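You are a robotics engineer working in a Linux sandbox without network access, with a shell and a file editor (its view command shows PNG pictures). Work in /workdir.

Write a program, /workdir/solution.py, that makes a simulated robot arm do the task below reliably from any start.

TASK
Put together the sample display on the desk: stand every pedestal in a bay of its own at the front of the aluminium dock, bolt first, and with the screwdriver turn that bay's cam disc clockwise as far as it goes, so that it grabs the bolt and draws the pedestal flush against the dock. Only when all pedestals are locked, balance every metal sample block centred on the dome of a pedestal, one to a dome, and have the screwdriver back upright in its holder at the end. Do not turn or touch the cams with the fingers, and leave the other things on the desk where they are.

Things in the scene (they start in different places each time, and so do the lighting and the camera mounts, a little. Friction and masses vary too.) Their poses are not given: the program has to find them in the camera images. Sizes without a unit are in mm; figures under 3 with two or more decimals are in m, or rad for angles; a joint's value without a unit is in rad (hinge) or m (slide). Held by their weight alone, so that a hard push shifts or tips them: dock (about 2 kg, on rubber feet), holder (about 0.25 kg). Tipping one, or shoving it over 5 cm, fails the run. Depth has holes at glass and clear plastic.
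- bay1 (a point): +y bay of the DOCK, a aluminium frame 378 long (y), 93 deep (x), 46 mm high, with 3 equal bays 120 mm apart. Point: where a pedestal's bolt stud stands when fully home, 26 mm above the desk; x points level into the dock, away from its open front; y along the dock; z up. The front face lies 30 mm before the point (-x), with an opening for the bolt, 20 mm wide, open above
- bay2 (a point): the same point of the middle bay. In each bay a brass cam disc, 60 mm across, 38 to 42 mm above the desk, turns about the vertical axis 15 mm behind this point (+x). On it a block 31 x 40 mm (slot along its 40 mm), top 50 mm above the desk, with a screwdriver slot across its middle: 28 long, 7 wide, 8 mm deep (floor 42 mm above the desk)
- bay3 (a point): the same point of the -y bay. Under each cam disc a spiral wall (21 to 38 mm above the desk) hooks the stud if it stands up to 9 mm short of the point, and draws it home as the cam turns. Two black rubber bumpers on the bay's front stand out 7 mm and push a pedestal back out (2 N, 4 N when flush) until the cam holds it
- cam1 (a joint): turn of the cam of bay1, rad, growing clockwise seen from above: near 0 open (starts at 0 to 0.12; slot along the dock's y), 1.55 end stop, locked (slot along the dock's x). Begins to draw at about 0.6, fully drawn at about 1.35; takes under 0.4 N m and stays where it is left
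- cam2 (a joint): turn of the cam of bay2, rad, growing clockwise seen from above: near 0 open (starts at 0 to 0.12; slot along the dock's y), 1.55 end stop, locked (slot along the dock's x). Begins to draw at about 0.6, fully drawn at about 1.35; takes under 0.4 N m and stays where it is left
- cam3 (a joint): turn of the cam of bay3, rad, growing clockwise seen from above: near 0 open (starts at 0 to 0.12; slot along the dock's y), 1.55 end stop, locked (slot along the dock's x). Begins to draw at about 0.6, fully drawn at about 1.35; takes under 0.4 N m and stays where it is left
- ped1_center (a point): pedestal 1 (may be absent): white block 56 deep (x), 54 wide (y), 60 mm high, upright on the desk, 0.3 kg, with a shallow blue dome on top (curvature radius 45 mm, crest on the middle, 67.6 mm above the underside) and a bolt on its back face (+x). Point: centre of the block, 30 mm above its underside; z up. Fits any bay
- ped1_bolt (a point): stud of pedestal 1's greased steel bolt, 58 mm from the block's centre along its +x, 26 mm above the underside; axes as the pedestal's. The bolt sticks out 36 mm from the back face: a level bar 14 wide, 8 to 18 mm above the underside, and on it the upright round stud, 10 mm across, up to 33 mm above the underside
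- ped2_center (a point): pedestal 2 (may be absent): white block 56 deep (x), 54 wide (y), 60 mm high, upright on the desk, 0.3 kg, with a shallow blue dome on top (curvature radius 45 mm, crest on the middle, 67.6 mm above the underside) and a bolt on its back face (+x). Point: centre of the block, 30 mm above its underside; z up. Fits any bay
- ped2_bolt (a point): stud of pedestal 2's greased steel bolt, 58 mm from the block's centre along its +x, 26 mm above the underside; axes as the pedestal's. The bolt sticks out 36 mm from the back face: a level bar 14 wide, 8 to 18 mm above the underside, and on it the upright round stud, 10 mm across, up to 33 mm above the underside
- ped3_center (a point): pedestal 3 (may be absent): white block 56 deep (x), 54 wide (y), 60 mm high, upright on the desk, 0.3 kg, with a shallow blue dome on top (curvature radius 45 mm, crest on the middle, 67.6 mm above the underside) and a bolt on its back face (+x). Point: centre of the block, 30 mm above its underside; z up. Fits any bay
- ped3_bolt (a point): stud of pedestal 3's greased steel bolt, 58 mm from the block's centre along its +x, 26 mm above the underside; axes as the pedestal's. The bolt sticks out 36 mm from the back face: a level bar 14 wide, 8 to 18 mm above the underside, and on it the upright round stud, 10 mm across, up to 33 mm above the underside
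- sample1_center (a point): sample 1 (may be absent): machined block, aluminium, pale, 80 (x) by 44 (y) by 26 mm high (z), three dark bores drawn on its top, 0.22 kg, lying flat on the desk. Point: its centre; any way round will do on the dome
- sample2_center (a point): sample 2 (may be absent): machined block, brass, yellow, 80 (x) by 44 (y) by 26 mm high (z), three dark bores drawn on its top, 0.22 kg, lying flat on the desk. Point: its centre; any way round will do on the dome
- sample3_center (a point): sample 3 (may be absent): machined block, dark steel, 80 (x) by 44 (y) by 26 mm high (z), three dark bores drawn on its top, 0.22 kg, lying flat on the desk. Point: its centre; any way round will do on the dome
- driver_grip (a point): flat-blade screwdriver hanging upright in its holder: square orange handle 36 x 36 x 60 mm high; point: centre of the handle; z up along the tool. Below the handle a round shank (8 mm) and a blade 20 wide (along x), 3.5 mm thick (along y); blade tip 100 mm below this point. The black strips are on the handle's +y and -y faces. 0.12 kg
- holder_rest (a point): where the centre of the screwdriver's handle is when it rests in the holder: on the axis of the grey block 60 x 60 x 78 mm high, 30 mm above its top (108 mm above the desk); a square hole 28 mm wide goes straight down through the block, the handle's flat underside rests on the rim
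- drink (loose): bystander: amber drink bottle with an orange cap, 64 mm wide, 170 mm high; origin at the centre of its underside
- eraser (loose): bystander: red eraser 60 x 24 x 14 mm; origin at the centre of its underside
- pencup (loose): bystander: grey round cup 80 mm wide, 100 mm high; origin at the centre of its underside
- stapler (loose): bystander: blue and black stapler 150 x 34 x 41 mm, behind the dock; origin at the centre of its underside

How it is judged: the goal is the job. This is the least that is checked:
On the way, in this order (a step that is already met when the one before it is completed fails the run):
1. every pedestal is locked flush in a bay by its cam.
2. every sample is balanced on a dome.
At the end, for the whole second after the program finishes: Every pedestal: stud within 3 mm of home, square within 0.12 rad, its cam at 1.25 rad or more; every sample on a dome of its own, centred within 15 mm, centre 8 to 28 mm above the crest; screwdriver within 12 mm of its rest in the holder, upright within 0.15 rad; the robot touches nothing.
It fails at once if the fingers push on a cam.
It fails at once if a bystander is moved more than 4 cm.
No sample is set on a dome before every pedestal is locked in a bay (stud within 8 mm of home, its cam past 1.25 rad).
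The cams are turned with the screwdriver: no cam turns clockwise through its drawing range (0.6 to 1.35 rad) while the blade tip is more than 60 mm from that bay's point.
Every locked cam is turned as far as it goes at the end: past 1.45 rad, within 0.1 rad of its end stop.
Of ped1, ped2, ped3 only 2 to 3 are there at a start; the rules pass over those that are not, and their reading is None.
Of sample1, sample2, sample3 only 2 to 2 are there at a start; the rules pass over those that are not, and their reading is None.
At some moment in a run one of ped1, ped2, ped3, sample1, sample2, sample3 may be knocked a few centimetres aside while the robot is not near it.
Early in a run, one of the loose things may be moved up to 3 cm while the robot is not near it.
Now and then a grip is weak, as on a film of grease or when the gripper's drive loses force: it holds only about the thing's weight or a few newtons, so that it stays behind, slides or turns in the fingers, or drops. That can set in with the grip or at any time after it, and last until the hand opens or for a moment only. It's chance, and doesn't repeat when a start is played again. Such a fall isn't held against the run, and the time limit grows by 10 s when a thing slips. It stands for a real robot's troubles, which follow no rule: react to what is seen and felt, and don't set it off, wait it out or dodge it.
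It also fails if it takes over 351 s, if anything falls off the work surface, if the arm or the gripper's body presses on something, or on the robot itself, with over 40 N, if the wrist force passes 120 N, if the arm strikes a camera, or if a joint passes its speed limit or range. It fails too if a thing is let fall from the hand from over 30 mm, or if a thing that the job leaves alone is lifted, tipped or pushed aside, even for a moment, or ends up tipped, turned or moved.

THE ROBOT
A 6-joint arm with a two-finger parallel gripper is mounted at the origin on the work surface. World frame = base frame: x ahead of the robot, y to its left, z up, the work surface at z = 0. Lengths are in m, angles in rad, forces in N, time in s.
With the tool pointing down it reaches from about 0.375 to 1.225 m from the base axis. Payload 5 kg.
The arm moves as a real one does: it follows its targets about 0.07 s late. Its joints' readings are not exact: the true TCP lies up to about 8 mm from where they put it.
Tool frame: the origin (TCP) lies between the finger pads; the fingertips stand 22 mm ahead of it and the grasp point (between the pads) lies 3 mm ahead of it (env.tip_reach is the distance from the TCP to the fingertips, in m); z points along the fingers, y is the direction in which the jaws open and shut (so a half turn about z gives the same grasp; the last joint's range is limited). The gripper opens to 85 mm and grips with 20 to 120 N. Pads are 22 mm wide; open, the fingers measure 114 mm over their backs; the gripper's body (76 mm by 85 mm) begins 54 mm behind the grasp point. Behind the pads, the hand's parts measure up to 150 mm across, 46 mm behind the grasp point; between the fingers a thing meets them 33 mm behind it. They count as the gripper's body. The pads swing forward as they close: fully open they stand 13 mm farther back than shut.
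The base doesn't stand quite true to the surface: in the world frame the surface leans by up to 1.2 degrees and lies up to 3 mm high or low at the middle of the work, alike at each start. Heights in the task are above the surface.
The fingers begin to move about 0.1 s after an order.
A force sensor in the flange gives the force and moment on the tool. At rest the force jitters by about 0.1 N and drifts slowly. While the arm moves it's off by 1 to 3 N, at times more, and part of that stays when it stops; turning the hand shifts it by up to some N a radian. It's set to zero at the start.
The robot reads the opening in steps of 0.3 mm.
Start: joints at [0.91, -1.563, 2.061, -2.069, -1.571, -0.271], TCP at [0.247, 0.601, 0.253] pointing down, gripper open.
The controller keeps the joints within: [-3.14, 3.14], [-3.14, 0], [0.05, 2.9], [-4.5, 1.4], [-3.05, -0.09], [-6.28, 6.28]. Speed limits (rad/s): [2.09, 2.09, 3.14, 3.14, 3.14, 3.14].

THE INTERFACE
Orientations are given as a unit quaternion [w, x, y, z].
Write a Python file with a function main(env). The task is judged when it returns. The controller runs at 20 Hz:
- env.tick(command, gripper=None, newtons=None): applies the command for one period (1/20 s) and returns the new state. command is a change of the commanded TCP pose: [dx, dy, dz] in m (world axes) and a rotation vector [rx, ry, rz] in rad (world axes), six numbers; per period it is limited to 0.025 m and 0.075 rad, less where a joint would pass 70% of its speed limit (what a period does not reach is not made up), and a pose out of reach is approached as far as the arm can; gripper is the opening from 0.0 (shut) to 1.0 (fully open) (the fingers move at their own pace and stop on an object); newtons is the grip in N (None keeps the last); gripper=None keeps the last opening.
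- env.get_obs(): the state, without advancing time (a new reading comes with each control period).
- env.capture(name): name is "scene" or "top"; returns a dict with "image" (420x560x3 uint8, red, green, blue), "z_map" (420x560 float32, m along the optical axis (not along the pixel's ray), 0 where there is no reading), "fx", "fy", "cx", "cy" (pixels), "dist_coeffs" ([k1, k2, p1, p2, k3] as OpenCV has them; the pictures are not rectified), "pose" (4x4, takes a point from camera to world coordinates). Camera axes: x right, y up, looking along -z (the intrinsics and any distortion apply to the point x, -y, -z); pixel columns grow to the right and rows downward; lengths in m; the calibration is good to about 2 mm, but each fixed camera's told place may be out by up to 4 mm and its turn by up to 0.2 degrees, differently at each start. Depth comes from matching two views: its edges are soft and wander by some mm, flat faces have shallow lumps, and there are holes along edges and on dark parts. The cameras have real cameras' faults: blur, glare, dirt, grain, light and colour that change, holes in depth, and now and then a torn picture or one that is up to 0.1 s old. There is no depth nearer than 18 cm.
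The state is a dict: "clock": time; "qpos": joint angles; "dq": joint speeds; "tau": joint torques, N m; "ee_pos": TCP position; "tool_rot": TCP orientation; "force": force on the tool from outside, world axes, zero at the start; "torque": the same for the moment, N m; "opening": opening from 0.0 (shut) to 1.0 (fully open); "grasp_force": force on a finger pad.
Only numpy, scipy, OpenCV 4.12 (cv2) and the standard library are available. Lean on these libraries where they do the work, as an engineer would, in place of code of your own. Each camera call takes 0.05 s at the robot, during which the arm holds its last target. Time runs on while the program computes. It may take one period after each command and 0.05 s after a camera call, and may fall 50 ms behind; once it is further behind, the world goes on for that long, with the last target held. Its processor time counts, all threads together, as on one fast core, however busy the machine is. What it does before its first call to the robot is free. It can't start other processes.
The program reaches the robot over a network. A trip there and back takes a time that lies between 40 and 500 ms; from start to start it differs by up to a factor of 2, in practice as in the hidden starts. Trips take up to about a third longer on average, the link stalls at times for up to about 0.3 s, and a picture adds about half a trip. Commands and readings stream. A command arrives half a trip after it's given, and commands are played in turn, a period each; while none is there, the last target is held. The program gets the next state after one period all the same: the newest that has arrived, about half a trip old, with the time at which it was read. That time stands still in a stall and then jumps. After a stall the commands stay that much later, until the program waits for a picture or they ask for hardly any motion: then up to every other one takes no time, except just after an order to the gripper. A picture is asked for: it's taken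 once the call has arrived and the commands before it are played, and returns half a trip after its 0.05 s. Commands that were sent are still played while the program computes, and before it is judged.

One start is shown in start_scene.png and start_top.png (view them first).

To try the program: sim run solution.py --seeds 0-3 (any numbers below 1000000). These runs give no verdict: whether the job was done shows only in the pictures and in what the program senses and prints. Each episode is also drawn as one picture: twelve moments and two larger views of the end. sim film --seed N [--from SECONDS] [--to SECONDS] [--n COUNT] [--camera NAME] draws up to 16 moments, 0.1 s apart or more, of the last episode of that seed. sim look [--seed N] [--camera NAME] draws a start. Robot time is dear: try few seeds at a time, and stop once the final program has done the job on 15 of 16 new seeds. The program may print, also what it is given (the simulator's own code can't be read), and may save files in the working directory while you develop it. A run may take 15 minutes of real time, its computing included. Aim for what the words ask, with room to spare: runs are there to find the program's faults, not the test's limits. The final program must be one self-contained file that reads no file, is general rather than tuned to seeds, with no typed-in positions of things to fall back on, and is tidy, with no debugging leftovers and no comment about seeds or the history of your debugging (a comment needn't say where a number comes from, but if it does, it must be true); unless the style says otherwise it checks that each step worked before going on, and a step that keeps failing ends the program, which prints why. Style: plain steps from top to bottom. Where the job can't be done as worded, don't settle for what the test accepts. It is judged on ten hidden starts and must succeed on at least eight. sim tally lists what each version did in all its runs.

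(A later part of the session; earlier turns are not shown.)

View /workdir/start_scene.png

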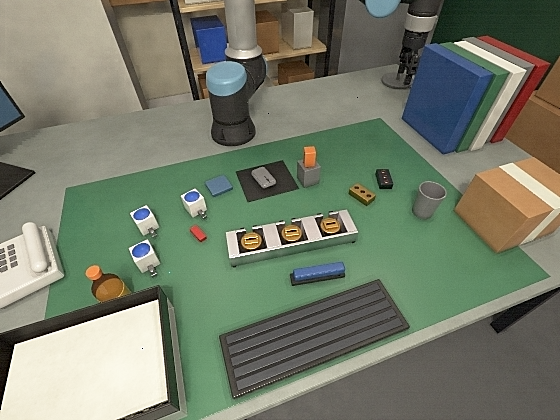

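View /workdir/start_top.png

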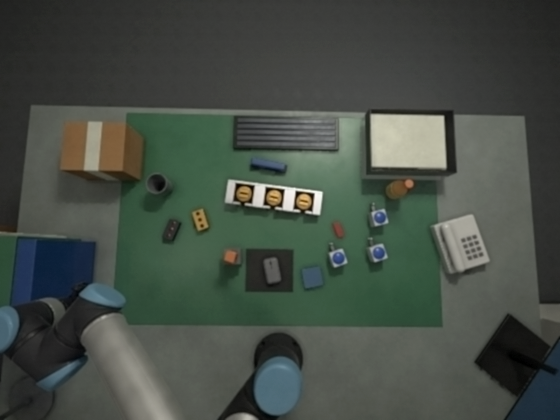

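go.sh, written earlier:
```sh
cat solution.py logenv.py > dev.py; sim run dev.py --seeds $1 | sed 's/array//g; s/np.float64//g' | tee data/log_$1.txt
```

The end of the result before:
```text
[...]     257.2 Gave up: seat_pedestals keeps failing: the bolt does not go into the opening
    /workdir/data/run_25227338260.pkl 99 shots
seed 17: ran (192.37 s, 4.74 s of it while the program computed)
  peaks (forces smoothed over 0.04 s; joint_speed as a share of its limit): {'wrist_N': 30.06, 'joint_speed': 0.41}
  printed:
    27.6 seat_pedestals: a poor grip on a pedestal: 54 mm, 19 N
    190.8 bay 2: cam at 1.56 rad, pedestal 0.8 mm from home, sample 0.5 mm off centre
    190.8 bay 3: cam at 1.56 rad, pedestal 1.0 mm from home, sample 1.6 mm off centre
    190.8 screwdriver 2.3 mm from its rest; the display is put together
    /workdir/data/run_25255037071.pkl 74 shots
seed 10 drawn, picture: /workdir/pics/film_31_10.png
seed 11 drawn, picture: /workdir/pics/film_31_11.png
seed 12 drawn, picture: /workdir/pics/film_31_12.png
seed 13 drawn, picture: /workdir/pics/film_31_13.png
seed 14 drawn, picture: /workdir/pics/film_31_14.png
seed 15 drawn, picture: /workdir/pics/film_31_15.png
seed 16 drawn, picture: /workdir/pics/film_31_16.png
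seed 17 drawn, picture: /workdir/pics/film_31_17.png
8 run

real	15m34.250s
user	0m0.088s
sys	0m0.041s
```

```bash
cd /workdir; cat solution.py
```

```bash
cd /workdir; cat lg.py t4.py logenv.py go.sh; grep -l 25227338260 data/log*; ls pics | tail -20
```

View /workdir/pics/film_31_16.png

```text
"""Lock the pedestals in the dock with the screwdriver, then balance the samples on their domes.

Things are found in the scene camera's depth and pinned down on its colour edges. All poses are in the
desk frame: the desk as that camera sees it, with z = 0 on the surface. Contacts are made by feel.
"""
import itertools
from dataclasses import dataclass

import cv2
import numpy as np
from scipy import ndimage, optimize
from scipy.spatial.transform import Rotation

cv2.setNumThreads(1)

MM = 0.001
PERIOD = 0.05
X, Y, Z, ROLL, PITCH, YAW = range(6)
DOWN = np.array([0.0, 0.0, -1.0])

STROKE = 85 * MM
HIGH = 230 * MM                     # hand height that clears everything
LOOKOUT = 350 * MM                  # hand height that leaves the camera's view free
BAYS = (120 * MM, 0.0, -120 * MM)   # dock frame: origin on the desk under the middle cam, x into the dock
FLUSH = -73 * MM                    # dock x of a locked pedestal's centre
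BUMPER = 7 * MM
DOCK_TOP, CAM_TOP, SLOT_FLOOR = 46 * MM, 50 * MM, 42 * MM
END_STOP = 1.55
BLADE_PLAY = 0.18                   # turn of the blade from the middle of the slot to its walls
BOLT_UNDERSIDE = 8 * MM
CREST = 67.6 * MM
HOLDER_TOP, TIP_AT_REST = 78 * MM, 8 * MM
SAMPLE_COUNT = 2
SWUNG = 0.17                        # a held thing's tilt that the camera can tell from none


class Trouble(Exception):
    """A step did not work; it may be tried again."""


class GiveUp(Exception):
    """The job cannot go on."""


# ---------------------------------------------------------------- geometry

def wrap(angle, period=2 * np.pi):
    return (angle + period / 2) % period - period / 2


@dataclass
class Pose:
    p: np.ndarray
    R: np.ndarray

    @staticmethod
    def of(x=0.0, y=0.0, z=0.0, roll=0.0, pitch=0.0, yaw=0.0):
        return Pose(np.array([x, y, z], float), Rotation.from_euler("xyz", [roll, pitch, yaw]).as_matrix())

    def __matmul__(self, other):
        return Pose(self.place(other.p), self.R @ other.R)

    @property
    def inverse(self):
        return Pose(-self.p @ self.R, self.R.T)

    @property
    def yaw(self):
        return np.arctan2(self.R[1, 0], self.R[0, 0])

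    @property
    def upright(self):
        return Pose.of(*self.p, yaw=self.yaw)

    def place(self, points):
        return points @ self.R.T + self.p

    def local(self, points):
        return (points - self.p) @ self.R

    def at(self, *offsets, **named):
        """This pose moved along and about its own axes."""
        return self @ Pose.of(*offsets, **named)

    def shifted(self, vector):
        return Pose(self.p + vector, self.R)

    def height(self, z):
        return Pose(np.r_[self.p[:2], z], self.R)

    def turn_to(self, other):
        return Rotation.from_matrix(other.R @ self.R.T).as_rotvec()

    def towards(self, other, share):
        turn = Rotation.from_rotvec(share * self.turn_to(other)).as_matrix()
        return Pose(self.p + share * (other.p - self.p), turn @ self.R)

    def apart(self, other):
        return np.linalg.norm((other.p - self.p)[:2])

    def facing(self, yaw, period=np.pi):
        """Of this pose's turns by multiples of the period, the one nearest to the yaw."""
        return self.at(yaw=yaw + wrap(self.yaw - yaw, period) - self.yaw)


def outline(z, *corners):
    return [((*a, z), (*b, z)) for a, b in zip(corners, corners[1:])]


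def box_edges(box):
    corners = list(itertools.product(box[0:2], box[2:4], box[4:6]))
    return [(a, b) for a, b in itertools.combinations(corners, 2) if np.count_nonzero(np.subtract(a, b)) == 1]


class Shape:
    """Points on the faces and edges of a thing, given in mm as boxes (x0, x1, y0, y1, z0, z1),
    lines (the boxes' edges unless given) and level circles (x, y, z, radius)."""

    def __init__(self, boxes, lines=None, circles=()):
        self.boxes = np.reshape(boxes, (-1, 3, 2)) * MM
        faces, edges, tangents = [], [], []
        for box, axis, side in itertools.product(np.reshape(boxes, (-1, 3, 2)), range(3), range(2)):
            spans = [np.linspace(lo, hi, max(1, int((hi - lo) / 9)) + 2)[1:-1] for lo, hi in box]
            spans[axis] = [box[axis, side]]
            faces += itertools.product(*spans)
        for a, b in np.array(lines or [edge for box in boxes for edge in box_edges(box)], float):
            length = np.linalg.norm(b - a)
            points = np.linspace(a, b, max(1, int(length / 3)) + 2)[1:-1]
            edges += list(points)
            tangents += [(b - a) / length] * len(points)
        for x, y, z, radius in circles:
            for angle in np.arange(0, 2 * np.pi, 2 / radius):
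                edges.append((x + radius * np.cos(angle), y + radius * np.sin(angle), z))
                tangents.append((-np.sin(angle), np.cos(angle), 0))
        self.faces, self.edges, self.tangents = np.array(faces) * MM, np.array(edges) * MM, np.array(tangents)

    def in_sight(self, points, eye):
        """Which of the points the shape itself does not hide from the eye."""
        hits = (self.boxes - points[:, None, :, None]) / (eye - points)[:, None, :, None]
        enter, leave = hits.min(3).max(2), hits.max(3).min(2)
        return ~(leave > np.maximum(enter, 0) + 2e-4).any(1)


DOCK = Shape([(-45, 48, -189, 189, 6, 42)],
             outline(46, (-45, 189), (48, 189), (48, -189), (-45, -189))
             + [line for y in (120, 0, -120)
                for line in outline(46, (-39, y + 39), (37, y + 39), (37, y - 39), (-39, y - 39))],
             [(0, y, 42, 30) for y in (120, 0, -120)])
PEDESTAL = Shape([(-28, 28, -27, 27, 0, 60), (28, 64, -7, 7, 8, 18)], circles=[(0, 0, 60, 25)])
PEDESTAL_TOP = Shape([(-28, 28, -27, 27, 46, 60)], outline(60, (-28, -27), (28, -27), (28, 27), (-28, 27), (-28, -27)),
                     [(0, 0, 60, 25)])
SAMPLE = Shape([(-40, 40, -22, 22, 0, 26)])
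HANDLE = Shape([(-18, 18, -18, 18, 70, 130)])
DRIVER = Shape([(-18, 18, -18, 18, 70, 130), (-3, 3, -3, 3, 14, 70), (-10, 10, -1.75, 1.75, 0, 14)])
SHUT_TIPS = Shape([(-11, 11, -12, 12, 0, 25)],      # their outline as seen along x
                  [((11, -7, 0), (11, 7, 0))] + [((11, y, 9), (11, y, 30)) for y in (-11.5, 11.5)])
HAND_BOXES = np.reshape([(-15, 15, -57, 57, -22, 0), (-20, 20, -75, 75, 25, 50), (-45, 45, -50, 50, 50, 150)],
                        (-1, 3, 2)) * MM


@dataclass
class Kind:
    """How a kind of thing is held. A thing's origin is the middle of its underside, or the blade's tip."""
    name: str
    shape: Shape
    width: float
    grip_height: float
    newtons: float


PEDESTALS = Kind("pedestal", PEDESTAL, 54 * MM, 47 * MM, 50)
SAMPLES = Kind("sample", SAMPLE, 44 * MM, 25 * MM, 40)
SCREWDRIVER = Kind("screwdriver", DRIVER, 36 * MM, 106 * MM, 85)


# ---------------------------------------------------------------- seeing

class View:
    """A few pictures from the scene camera, merged."""

    def __init__(self, env, desk, count=2):
        shots = [env.capture("scene") for _ in range(count)]
        first = shots[0]
        self.focal, self.centre = np.array([first["fx"], first["fy"]]), np.array([first["cx"], first["cy"]])
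        self.camera = desk.inverse @ Pose(first["pose"][:3, 3], first["pose"][:3, :3])
        self.image = cv2.GaussianBlur(np.mean([s["image"] for s in shots], 0, "f4"), (0, 0), 0.6)
        depths = np.array([s["z_map"] for s in shots])
        self.depth = (depths.sum(0) / np.where(depths.any(0), (depths > 0).sum(0), np.nan)).astype("f4")

    def project(self, points):
        q = self.camera.local(points)
        return self.centre + self.focal * q[..., :2] * [1, -1] / -q[..., 2:], -q[..., 2]

    @staticmethod
    def read(picture, pixels, how=cv2.INTER_LINEAR):
        values = cv2.remap(picture, pixels.reshape(-1, *pixels.shape[-2:]).astype("f4"), None, how)
        return values.reshape(pixels.shape[:-1] + picture.shape[2:])

    def colour(self, points):
        return self.read(self.image, self.project(points)[0])

    def gap(self, points):
        """How far behind each point the camera sees a surface."""
        pixels, depth = self.project(points)
        return self.read(self.depth, pixels, cv2.INTER_NEAREST) - depth

    def cloud(self):
        """The point seen by each pixel; nan where there is none or the depth jumps."""
        depth = np.where(np.hypot(*np.gradient(self.depth)) < 25 * MM, self.depth, np.nan)
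        v, u = np.indices(depth.shape, "f4")
        (fx, fy), (cx, cy) = self.focal.tolist(), self.centre.tolist()
        points = np.dstack([(u - cx) / fx * depth, (cy - v) / fy * depth, -depth])
        return cv2.transform(points, np.c_[self.camera.R, self.camera.p])

    def support(self, shape, pose):
        """The share of the shape's unhidden surface that the depth confirms."""
        gap = self.gap(pose.place(shape.faces[shape.in_sight(shape.faces, pose.local(self.camera.p))]))
        on, behind = np.sum(abs(gap) < 10 * MM), np.sum(gap >= 10 * MM)
        return on / max(on + behind, 0.3 * len(gap))

    def fit(self, shape, guess, ranges, pivot=Pose.of()):
        """The pose that best matches edges and depth, within the ranges {axis: (low, high)} around the guess.
        Turns are about the pivot, a pose in the shape's frame."""
        eye = guess.local(self.camera.p)
        seen = shape.in_sight(shape.edges, eye) & ~(self.gap(guess.place(shape.edges)) < -30 * MM)
        if seen.sum() < 8:
            return guess
        edges, faces = shape.edges[seen], shape.faces[shape.in_sight(shape.faces, eye)]
        along = np.subtract(*self.project(guess.place(np.array([edges + MM * shape.tangents[seen], edges])))[0])
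        across = 0.6 * along[:, ::-1] * [1, -1] / np.linalg.norm(along, axis=1, keepdims=True)
        axes, (low, high) = list(ranges), np.array(list(ranges.values()), float).T
        radius = np.linalg.norm(pivot.local(edges), axis=1).max()
        step = np.array([2 * MM if axis <= Z else 3 * MM / radius for axis in axes])

        def moved(points, values):
            full = np.zeros((len(values), 6))
            full[:, axes] = values
            turns = Rotation.from_euler("xyz", full[:, 3:]).as_matrix()
            return (guess @ pivot).place(pivot.local(points) @ turns.transpose(0, 2, 1) + full[:, None, :3])

        def score(values, depth_weight):
            pixels = self.project(moved(edges, values))[0]
            change = self.read(self.image, pixels + across) - self.read(self.image, pixels - across)
            match = np.nan_to_num(np.exp(-(self.gap(moved(faces, values)) / (6 * MM)) ** 2))
            return np.sqrt(np.linalg.norm(change, axis=2) + 5).mean(1) + depth_weight * match.mean(1)

        spans = [np.linspace(lo, hi, int(np.ceil((hi - lo) / s)) + 1) for lo, hi, s in zip(low, high, step)]
        grid = np.array(list(itertools.product(*spans)))
        scores = np.concatenate([score(part, 4) for part in np.array_split(grid, len(grid) // 40 + 1)])
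        start = grid[scores.argmax()] / step
        simplex = np.vstack([start, start + 0.4 * np.eye(len(axes))])
        depth_weight = 4 if Z in axes else 0    # at a known height the edges alone are more exact
        best = optimize.minimize(lambda v: -score(v[None] * step, depth_weight)[0], start, method="Nelder-Mead",
                                 bounds=optimize.Bounds(low / step - 1, high / step + 1),
                                 options=dict(initial_simplex=simplex, xatol=0.03, fatol=0.003))
        full = np.zeros(6)
        full[axes] = best.x * step
        return guess @ pivot @ Pose.of(*full) @ pivot.inverse


def level(reach, swing=0.0):
    """Search ranges for a thing that stays level."""
    ranges = {X: (-reach, reach), Y: (-reach, reach)}
    return {**ranges, YAW: (-swing, swing)} if swing else ranges


class Relief:
    """A height map of the desk in front of the robot."""
    CELL, CORNER, SIZE = 3 * MM, np.array([0.2, -0.7]), (270, 467)

    def __init__(self, view):
        cloud = view.cloud()
        low, high = np.r_[self.CORNER, 4 * MM], np.r_[self.CORNER + self.CELL * np.array(self.SIZE), 0.2]
        v, u = np.nonzero(((cloud > low) & (cloud < high)).all(2)[:-1, :-1])
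        self.seen = cloud[v, u]
        points = np.vstack([(self.seen + cloud[v + dv, u + du]) / 2 for dv in (0, 1) for du in (0, 1)])
        points = points[np.isfinite(points[:, 2])]
        cells = ((points[:, :2] - self.CORNER) / self.CELL).round().astype(int)
        keep = ((cells >= 0) & (cells < self.SIZE)).all(1)
        height = np.zeros(self.SIZE, "f4")
        np.maximum.at(height, tuple(cells[keep].T), points[keep, 2].astype("f4"))
        self.height = cv2.medianBlur(height, 3)
        raised = np.argwhere(self.height[::2, ::2] > 6 * MM) * 2
        self.points = np.c_[raised * self.CELL + self.CORNER, self.height[tuple(raised.T)]]

    def patches(self, low, high, length, width, slack, bridge=1):
        """Poses, x along the longer side, of the patches of about this size whose tops lie between two heights."""
        mask = ndimage.binary_opening((self.height > low * MM) & (self.height < high * MM), np.ones((2, 2)))
        mask = ndimage.binary_closing(mask, np.ones((bridge, bridge)))
        found = []
        for contour in cv2.findContours(mask.astype("u1"), cv2.RETR_EXTERNAL, cv2.CHAIN_APPROX_SIMPLE)[0]:
            corners = cv2.boxPoints(cv2.minAreaRect(contour[:, 0, ::-1].copy())) * self.CELL + self.CORNER
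            short, long = sorted(np.diff(corners[:3], axis=0), key=np.linalg.norm)
            if (abs((np.linalg.norm([long, short], axis=1) + self.CELL) / MM - [length, width]) < slack).all():
                found.append(Pose.of(*corners.mean(0), yaw=wrap(np.arctan2(long[1], long[0]), np.pi)))
        return found

    def top(self, pose):
        """The height around a place."""
        i, j = ((pose.p[:2] - self.CORNER) / self.CELL).round().astype(int).clip(3, np.array(self.SIZE) - 4)
        return np.median(self.height[i - 3:i + 4, j - 3:j + 4])

    @staticmethod
    def under(boxes, local, margin):
        """For each box, which of the points lie within the margin of its footprint."""
        low, high = boxes[:, None, :2, 0] - margin, boxes[:, None, :2, 1] + margin
        return ((local[:, :2] > low) & (local[:, :2] < high)).all(2)

    def forget(self, kind, thing):
        """Take a thing that is about to be carried off the list of obstacles."""
        self.points = self.points[~self.under(kind.shape.boxes, thing.local(self.points), 22 * MM).any(0)]

    def clearance(self, kind, pose):
        """The least height at which a held thing and the hand clear everything at this place."""
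        boxes = np.vstack([kind.shape.boxes, HAND_BOXES + [[0], [0], [kind.grip_height]]])
        local = pose.upright.height(0).local(self.points[(abs(self.points[:, :2] - pose.p[:2]) < 0.11).all(1)])
        return np.max(local[:, 2] - boxes[:, 2, :1] + 3 * MM, where=self.under(boxes, local, 12 * MM), initial=0)

    def route(self, kind, start, goal, floor):
        """Waypoints that carry a thing from start to goal, low but clear of everything else."""
< truncated lines 321-679 >
...arm.pose.inverse @ seen
    if view.support(shape, seen) > 0.6:
        arm.load = arm.load @ change if abs(change.R[0, 2]) > SWUNG else arm.load.at(z=change.p[2])


def carry(arm, route):
    for waypoint in route:
        arm.move(waypoint, speed=0.25)
    arm.reach(route[-1])


def put_down(arm, scene):
    """After trouble, stand the held thing on the desk close by, so that it can be gripped afresh."""
    learn_hold(arm)
    in_bay = arm.kind is PEDESTALS and bay_of(scene.dock, arm.pose) is not None
    if not (in_bay and shortfall(scene.dock, arm.pose) < 23 * MM):      # a stud under the cam cannot be lifted out
        spot = scene.relief.free_spot(arm.kind, arm.pose)
        carry(arm, scene.relief.route(arm.kind, arm.pose, spot, max(arm.pose.p[2], 15 * MM)) + [spot.height(15 * MM)])
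    arm.feel(DOWN, 28 * MM, speed=8 * MM, newtons=2)
    arm.release()


# ---------------------------------------------------------------- pedestals

def lower_into_bay(arm, entry):
    """Lower the bolt into the bay's opening from above; if it lands on the wall, try to either side."""
    above = DOCK_TOP - BOLT_UNDERSIDE + 6 * MM
    for sideways in (0, 2.5, -2.5, 5, -5):
        arm.move(entry.at(0, sideways * MM, above), speed=0.1)
        if not arm.feel(DOWN, 10 * MM):
            arm.move(arm.pose.height(7 * MM), speed=0.06)
            return
        arm.move(arm.pose.height(above))
    raise Trouble("the bolt does not go into the opening")


def push_home(arm, dock):
    """Slide the pedestal in and leave it barely pressing the bumpers, so that they do not throw it back."""
    inwards = dock.R[:, 0]
    if not arm.feel(DOWN, arm.pose.p[2] + 5 * MM, speed=5 * MM):
        raise Trouble("the pedestal did not touch the desk")
    arm.move(arm.pose.at(z=1.5 * MM))
    arm.move(arm.pose.shifted((shortfall(dock, arm.pose) - BUMPER - 7 * MM) * inwards), speed=0.03)
    if not arm.feel(inwards, 12 * MM, speed=5 * MM, newtons=1.3):
        raise Trouble("the pedestal did not meet the bumpers")
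    arm.move(arm.pose.shifted(0.6 * MM * inwards + 1.2 * MM * DOWN))


def choose_bay(scene, pedestal):
    """Of the free bays, those farthest from the holder are used, and the one farthest from the pedestal first."""
    places = {bay: scene.dock.at(FLUSH, bay) for bay in BAYS if bay not in scene.bays}
    needed = sum(bay_of(scene.dock, other) is None for other in scene.pedestals)
    roomy = sorted(places, key=lambda bay: -scene.holder.apart(places[bay]))[:needed]
    return max(roomy, key=lambda bay: pedestal.apart(places[bay]))


def seat_pedestal(arm, scene, pedestal):
    dock, bay = scene.dock, bay_of(scene.dock, pedestal)
    pick(arm, PEDESTALS, pedestal)
    scene.relief.forget(PEDESTALS, pedestal)
    try:
        if bay is None:
            entry = dock.at(FLUSH - 27 * MM, choose_bay(scene, pedestal))
            route = scene.relief.route(PEDESTALS, pedestal, entry, floor=48 * MM)
            arm.move(pedestal.height(15 * MM), speed=0.1)
            check_hold(arm)
            carry(arm, route)
            along, across = check_hold(arm)
            arm.load = arm.load.at(along)
            arm.correct(across * entry.R[:, 1])     # the jaws centre a thing, so this part is the arm's own error
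            lower_into_bay(arm, entry)
        else:
            arm.move(pedestal.height(3 * MM))
            arm.move(dock.at(FLUSH - shortfall(dock, pedestal), bay, 3 * MM))
        push_home(arm, dock)
        arm.release()
    except Trouble:
        if arm.kind:
            put_down(arm, scene)
        raise


# ---------------------------------------------------------------- cams

def enter_slot(arm, slot):
    """Tap the blade on and around the slot's expected place until it sinks in; returns where that was."""
    z = CAM_TOP + 6 * MM
    for along, across in itertools.product((0, 5, -5), (0, 2.4, -2.4, 4.8, -4.8, 7.2, -7.2)):
        arm.move(slot.at(along * MM, across * MM, z), speed=0.08)
        arm.feel(DOWN, z - SLOT_FLOOR - 1.5 * MM, speed=6 * MM, newtons=3)
        if arm.pose.p[2] < CAM_TOP - 4 * MM:
            return arm.pose.height(0)
        if arm.pose.p[2] > CAM_TOP + 2 * MM:
            raise Trouble("the screwdriver has slid in the fingers")
        z = arm.pose.p[2] + 2 * MM
        arm.move(arm.pose.height(z))
    raise Trouble("the blade does not find the slot")


def twist(arm, sense, sweep):
    """Turn the blade (sense 1 is clockwise) until the cam stops it, giving way to sideways forces.
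    Returns whether that was after the expected sweep."""
    free, start, turned, stopped = arm.settle(), arm.pose.yaw, 0.0, False
    for _ in range(int(20 / PERIOD)):
        felt, reached = arm.wrench - free, sense * wrap(start - arm.measured.yaw)
        stopped = sense * felt[3] > 0.55
        if stopped or reached > sweep + (0.9 if sense > 0 else 0.4) or np.linalg.norm(felt[:3]) > 25:
            break
        rate = 0.0 if turned - reached > 0.12 else 0.5 if turned < sweep + 0.1 else 0.2
        turned += rate * PERIOD
        give = np.r_[np.clip(0.6 * MM * felt[:2], -5 * MM, 5 * MM), 0] * PERIOD
        arm.step(arm.pose.shifted(give).at(yaw=-sense * rate * PERIOD))
    arm.move(arm.pose.at(yaw=sense * (turned - reached + BLADE_PLAY)))
    return stopped and reached > sweep


def hang_up_driver(arm, rest):
    """Put the screwdriver back as it was found; if the blade lands on the holder's rim, try to either side."""
    above = HOLDER_TOP + 10 * MM
    arm.move(arm.pose.height(max(above + 8 * MM, arm.pose.p[2])), speed=0.1)
    carry(arm, [rest.height(arm.pose.p[2])])
    for x in (0, 5, -5, 10, -10):
        arm.move(rest.at(x * MM).height(above), speed=0.1)
        if not arm.feel(DOWN, 18 * MM, speed=10 * MM, newtons=3):
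            arm.move(arm.pose.height(TIP_AT_REST + 12 * MM), speed=0.08)
            arm.feel(DOWN, 24 * MM, newtons=3)
            arm.release()
            return
        arm.move(arm.pose.height(above))
    raise GiveUp("the blade does not go into the holder")


def turn_cams(arm, scene, bays, sense):
    """Fetch the screwdriver, turn these bays' cams shut (sense 1) or open (-1), and hang it up again."""
    driver, dock, clear = find_driver(scene.view, scene.relief), scene.dock, CAM_TOP + 12 * MM
    pick(arm, SCREWDRIVER, driver)
    try:
        arm.move(driver.height(HOLDER_TOP + 16 * MM), speed=0.12)
        check_hold(arm)
        plate = dock.at(0, np.copysign(60 * MM, bays[0]), yaw=np.pi / 2 - scene.cams[bays[0]])
        carry(arm, [plate.height(arm.pose.p[2]), plate.height(DOCK_TOP + 10 * MM)])
        if not arm.feel(DOWN, 16 * MM, newtons=3):
            raise Trouble("the blade did not touch the dock")
        arm.load = arm.load.at(z=DOCK_TOP - arm.pose.p[2])
        arm.move(arm.pose.height(clear))
        aim = np.zeros(3)
        for bay in bays:
            if sense > 0 and has_moved(arm.look(1), scene.bays[bay]):
                continue
            slot = slot_pose(dock, bay, scene.cams[bay]).shifted(aim)
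            arm.move(slot.height(clear), speed=0.25)
            aim = aim + enter_slot(arm, slot).p - slot.p
            scene.stopped.discard(bay)
            if twist(arm, sense, END_STOP - scene.cams[bay] if sense > 0 else scene.cams[bay]) and sense > 0:
                scene.stopped.add(bay)
            arm.move(arm.pose.height(clear), speed=0.06)
        hang_up_driver(arm, driver)
    except Trouble:
        if arm.kind:
            arm.squeeze, arm.weakened = 0.0, False
            arm.move(arm.pose.height(max(arm.pose.p[2], HOLDER_TOP + 35 * MM)), speed=0.15)
            learn_hold(arm)
            hang_up_driver(arm, driver)
        raise


# ---------------------------------------------------------------- samples

def gauge_sample(arm, dome):
    """Touch the held sample's end against the pedestal's front, to know where along x it sits in the fingers."""
    touching = dome.at(-(28 + 40) * MM).height(46 * MM)
    start = touching.at(-12 * MM)
    carry(arm, [start.height(arm.pose.p[2]), start])
    if not arm.feel(dome.R[:, 0], 22 * MM, speed=5 * MM, newtons=1.5):
        raise Trouble("the sample did not touch the pedestal")
    error = arm.pose.local(touching.p)[0]
    arm.load = arm.load.at(error)
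    arm.move(arm.pose.at(-4 * MM))
    arm.move(arm.pose.height(CREST + 12 * MM), speed=0.15)


def balance_sample(arm, scene, sample, dome):
    sample = sample.facing(dome.yaw)
    scene.relief.forget(SAMPLES, sample)
    route = scene.relief.route(SAMPLES, sample, dome, floor=max(CREST + 12 * MM, sample.p[2] + 15 * MM))
    pick(arm, SAMPLES, sample)
    try:
        arm.move(sample.shifted(-15 * MM * DOWN), speed=0.1)
        check_hold(arm)
        carry(arm, route + [dome.at(z=12 * MM)])
        check_hold(arm)
        gauge_sample(arm, dome)
        carry(arm, [dome.at(z=12 * MM), dome.at(z=7 * MM)])
        if not arm.feel(DOWN, 12 * MM, speed=4 * MM, newtons=2.5):
            raise Trouble("the sample did not touch the dome")
        arm.release()
    except Trouble:
        if arm.kind:
            put_down(arm, scene)
        raise


def sample_on(view, dome):
    """The pose of the sample balanced on a dome, or None."""
    sample = view.fit(SAMPLE, dome, {**level(10 * MM), PITCH: (-0.15, 0.15)})
    return sample if view.support(SAMPLE, sample) > 0.5 and sample.apart(dome) < 11 * MM else None


# ---------------------------------------------------------------- the steps; each returns whether it is done

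def take_stock(arm, scene):
    scene.survey_pedestals()
    scene.holder = find_driver(scene.view, scene.relief)
    scene.first_relief, scene.first_samples = scene.relief, find_samples(scene.view, scene.relief)[:SAMPLE_COUNT]
    if len(scene.first_samples) < SAMPLE_COUNT:
        raise Trouble("not every sample is to be seen")
    return True


def calibrate_hand(arm, scene):
    """Tie the arm to the camera: look at the shut fingertips before the dock, and touch the desk with them."""
    tips, spot = arm.env.tip_reach, scene.dock.at(-100 * MM).p
    towards = scene.view.camera.p - spot
    spot = Pose.of(*spot, yaw=np.arctan2(towards[1], towards[0]))
    arm.step(arm.pose, 0.0, 20)
    arm.move(spot.height(HIGH))
    arm.reach(spot.height(tips + 35 * MM))
    view, expected = arm.look(3), arm.pose.at(z=-tips)
    arm.move(arm.pose.height(tips + 15 * MM), speed=0.08)
    if not arm.feel(DOWN, 30 * MM, speed=2.5 * MM):
        raise Trouble("the fingertips did not find the desk")
    seen = view.fit(SHUT_TIPS, expected.at(z=tips - arm.pose.p[2]), level(14 * MM))
    if view.support(SHUT_TIPS, seen) < 0.5:
        arm.rise()
        raise Trouble("the fingertips are not to be seen")
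    arm.correct(seen.p - expected.p)
    return True


def seat_pedestals(arm, scene):
    scene.survey_pedestals()
    waiting = [pedestal for pedestal in scene.pedestals if not scene.seated(bay_of(scene.dock, pedestal))]
    if waiting:
        seat_pedestal(arm, scene, min(waiting, key=scene.dock.apart))
    return not waiting


def lock_cams(arm, scene):
    scene.survey_pedestals()
    bays = [bay for bay in BAYS if scene.seated(bay) and not scene.locked(bay) and not scene.missed(bay)]
    if bays:
        turn_cams(arm, scene, bays, 1)
    return not bays


def reopen_cams(arm, scene):
    scene.survey_pedestals()
    bays = [bay for bay in BAYS if scene.missed(bay)]
    if bays:
        turn_cams(arm, scene, bays, -1)
    return not bays


def centre_pedestals(arm, scene):
    """A closing cam drags its pedestal to one side of the opening; close the fingers on it to centre it again."""
    scene.survey_pedestals()
    if not scene.all_locked():
        raise Trouble("a pedestal is no longer locked")
    offsets = {bay: scene.dock.local(scene.bays[bay].p)[Y] - bay for bay in BAYS if bay in scene.bays}
    bays = [bay for bay, offset in offsets.items() if bay not in scene.centres or abs(offset) > 1.6 * MM]
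    for bay in bays:
        centre = scene.centres[bay].at(y=-offsets[bay] / 2) if bay in scene.centres else scene.dock.at(FLUSH, bay)
        approach(arm, PEDESTALS, centre)
        arm.move(centre.at(z=PEDESTALS.grip_height), speed=0.12)
        arm.jaws(PEDESTALS.width - 5 * MM, speed=0.04, newtons=25)
        arm.release()
        arm.move(arm.pose.height(CREST + 40 * MM))
        scene.centres[bay] = centre
    return not bays


def balance_samples(arm, scene):
    """The hand goes where it centred a pedestal, so the jaws centre the sample over the dome in the same way."""
    scene.survey()
    free = [bay for bay, pedestal in scene.bays.items() if not sample_on(scene.view, pedestal.height(CREST))]
    if len(scene.bays) - len(free) >= SAMPLE_COUNT:
        return True
    samples = scene.loose_samples()
    if not samples:
        raise Trouble("a sample is not to be seen lying flat")
    dome = max((scene.centres[bay] for bay in free), key=scene.holder.apart).height(CREST)
    balance_sample(arm, scene, samples[0], dome)
    return False


def check_driver(arm, scene):
    scene.survey()
    scene.driver = find_driver(scene.view, scene.relief)
    if scene.driver.apart(scene.holder) > 10 * MM:
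        raise Trouble("the screwdriver is not in the middle of its holder")
    return True


def report(scene):
    for bay, pedestal in sorted(scene.bays.items(), reverse=True):
        sample = sample_on(scene.view, pedestal.height(CREST))
        print(f"bay {BAYS.index(bay) + 1}: cam at {scene.cams[bay]:.2f} rad, "
              f"pedestal {pedestal.apart(scene.dock.at(FLUSH, bay)) / MM:.1f} mm from home, "
              + (f"sample {sample.apart(pedestal) / MM:.1f} mm off centre" if sample else "no sample"))
    print(f"screwdriver {scene.driver.apart(scene.holder) / MM:.1f} mm from its rest; the display is put together")


def until_done(step, arm, scene, rounds=9):
    """Repeat a step, which looks afresh each time, until it finds nothing left to do."""
    reason = "it does not come to an end"
    for _ in range(rounds):
        try:
            if step(arm, scene):
                return
        except Trouble as trouble:
            print(f"{step.__name__}: {trouble}")
            reason = trouble
    raise GiveUp(f"{step.__name__} keeps failing: {reason}")


def main(env):
    arm = Arm(env, find_desk(env))
    scene = Scene(arm)
    try:
        until_done(take_stock, arm, scene)
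        until_done(calibrate_hand, arm, scene)
        for _ in range(3):
            until_done(seat_pedestals, arm, scene)
            until_done(lock_cams, arm, scene)
            if scene.all_locked():
                break
            until_done(reopen_cams, arm, scene)
        else:
            raise GiveUp("the cams do not draw every pedestal in")
        until_done(check_driver, arm, scene)
        until_done(centre_pedestals, arm, scene)
        until_done(balance_samples, arm, scene)
        until_done(check_driver, arm, scene)
        report(scene)
    except GiveUp as reason:
        print(f"Gave up: {reason}")
```

```text
import pickle,sys,numpy as np,cv2
import solution; sys.modules["program"]=solution
np.set_printoptions(precision=1,suppress=True,linewidth=200,sign=' ',floatmode='fixed')
import glob
def load(f):
    if '/' not in f: f=glob.glob('data/run_*%s.pkl'%f)[0]
    T,S,N=pickle.load(open(f,'rb'))
    for g in sorted(glob.glob(f+'.*')): S=S+pickle.load(open(g,'rb'))
    return T,S,N
def ticks(T,a,b,k=1):
    c=np.zeros(6);p0=T[0][2]['ee_pos']
    for i,(cmd,g,o) in enumerate(T):
        c=c+cmd
        if a<=o['clock']<=b and i%k==0: print('%.2f'%o['clock'],'cmd',(c[:3]+p0)*1e3,'%.3f'%c[5],'err',(o['ee_pos']-p0-c[:3])*1e3,'F',o['force'],'T',o['torque']*10,'op %.1f %.0f'%(o['opening']*85,o['grasp_force']))
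def sheet(S,times,box=(120,290,200,420),z=3.5,cols=2,out='pics/s.png'):
    L=[]
    for t in times:
        s=min([s for s in S if s[1]=='scene'],key=lambda s:abs(s[0]-t))
        im=cv2.resize(s[2]['image'][box[0]:box[1],box[2]:box[3],::-1],None,fx=z,fy=z,interpolation=cv2.INTER_CUBIC)
        cv2.putText(im,'%.1f'%s[0],(5,20),0,.7,(0,255,255),2);L.append(im)
    while len(L)%cols: L.append(L[0]*0)
    cv2.imwrite(out,np.vstack([np.hstack(L[i:i+cols]) for i in range(0,len(L),cols)]))
import pickle,glob,time,itertools,numpy as np
from solution import *
np.set_printoptions(precision=1,suppress=True,linewidth=200)
class Fake:
    def __init__(s,L): s.it=itertools.cycle(L)
    def capture(s,n): return next(s.it)
if __name__=='__main__':
  for f in sorted(glob.glob('data/cap_*.pkl')):
    e=Fake(pickle.load(open(f,'rb'))['scene']); t=[time.process_time()]; T=lambda:t.append(time.process_time())
    desk=find_desk(e);T(); v=View(e,desk,3); r=Relief(v);T(); d=find_dock(v,r);T(); P=find_pedestals(v,r,d);T(); S=find_samples(v,r);T(); dr=find_driver(v,r);T(); h=find_holder(v,dr);T(); A=[cam_angle(v,d,b) for b in BAYS];T()
    rt=r.route(PEDESTALS,P[0],d.at(-.1,0),.048);T()
    for n,L in(('dock',[d]),('ped',P),('s',S),('dr',[dr,h])): print(n,[(p.p[:2]*1e3,'%.3f'%p.yaw) for p in L])
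    print(np.round(A,2).tolist(),(np.diff(t)*1e3).round(),[w.p*1e3 for w in rt]);print()
def draw(v,shape,pose,img,Z,col=(255,0,255)):
    k=shape.in_sight(shape.edges,pose.local(v.camera.p))
    for u in v.project(pose.place(shape.edges[k]))[0]:
        cv2.circle(img,tuple(((u+.5)*Z-.5).round().astype(int)),1,col,-1)
def viewat(T,S,desk,t,n=2):
    ss=sorted(S,key=lambda s:abs(s[0]-t))[:n]; v=View(Fake([s[2] for s in ss]),desk,n)
    o=min(T,key=lambda k:abs(k[2]['clock']-min(s[0] for s in ss)))[2]
    return v, desk.inverse@Pose(o['ee_pos'],Rotation.from_quat(np.roll(o['tool_rot'],-1)).as_matrix()@Arm.FLIP)
def tile(v,c,things,Z=10,w=20,h=20):
    u=v.project(c)[0].astype(int); x0,y0=u[0]-w,u[1]-h
    img=cv2.resize(v.image[y0:y0+2*h,x0:x0+2*w],None,fx=Z,fy=Z,interpolation=cv2.INTER_CUBIC).clip(0,255).astype('u1'); raw=img.copy()
    for shape,pose,col in things:
        k=shape.in_sight(shape.edges,pose.local(v.camera.p))
        for q in v.project(pose.place(shape.edges[k]))[0]-[x0,y0]: cv2.circle(img,tuple(((q+.5)*Z-.5).round().astype(int)),1,col,-1)
    return np.vstack([raw,img])[...,::-1]

_main = main
class _Log:
    def __init__(s, env):
        s.env=env; s.tip_reach=env.tip_reach; s.ticks=[]; s.shots=[]; s.notes=[]
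    def get_obs(s): return s.env.get_obs()
    def tick(s,c,gripper=None,newtons=None):
        o=s.env.tick(c,gripper,newtons)
        if gripper is not None: s.g=gripper
        if s.ticks and getattr(s,'g',1)==0:
            a=s.ticks[-1][2]['grasp_force']
            if a>30 and o['grasp_force']<.75*a: print('  !! grasp force',a,o['grasp_force'],o['opening']*85)
        pass; s.ticks.append((np.array(c),gripper,o)); return o
    def capture(s,n):
        c=s.env.capture(n); s.shots.append((s.env.get_obs()['clock'],n,c)); return c
def main(env):
    import pickle,time,traceback,builtins
    global print
    L=_Log(env); np.set_printoptions(precision=1,suppress=True,linewidth=200)
    def print(*a):
        t=env.get_obs()['clock']; L.notes.append((t,str(a))); builtins.print('%.1f'%t,*a)
    try: _main(L)
    except Exception: builtins.print(traceback.format_exc())
    f='/workdir/data/run_%d.pkl'%(time.time_ns()//1000%10**11)
    builtins.print(f,len(L.shots),'shots')
    pickle.dump((L.ticks,[],L.notes),open(f,'wb'))
    for i in range(0,len(L.shots),30): pickle.dump(L.shots[i:i+30],open(f+'.%02d'%(i//30),'wb'))
cat solution.py logenv.py > dev.py; sim run dev.py --seeds $1 | sed 's/array//g; s/np.float64//g' | tee data/log_$1.txt
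data/log_10-17.txt
film_23_8.png
film_31_10.png
film_31_11.png
film_31_12.png
film_31_13.png
film_31_14.png
film_31_15.png
film_31_16.png
film_31_17.png
film_8_1.png
film_9_1.png
o.png
s.png
v0.png
v1.png
v2.png
v3.png
v4.png
v5.png
z.png
```

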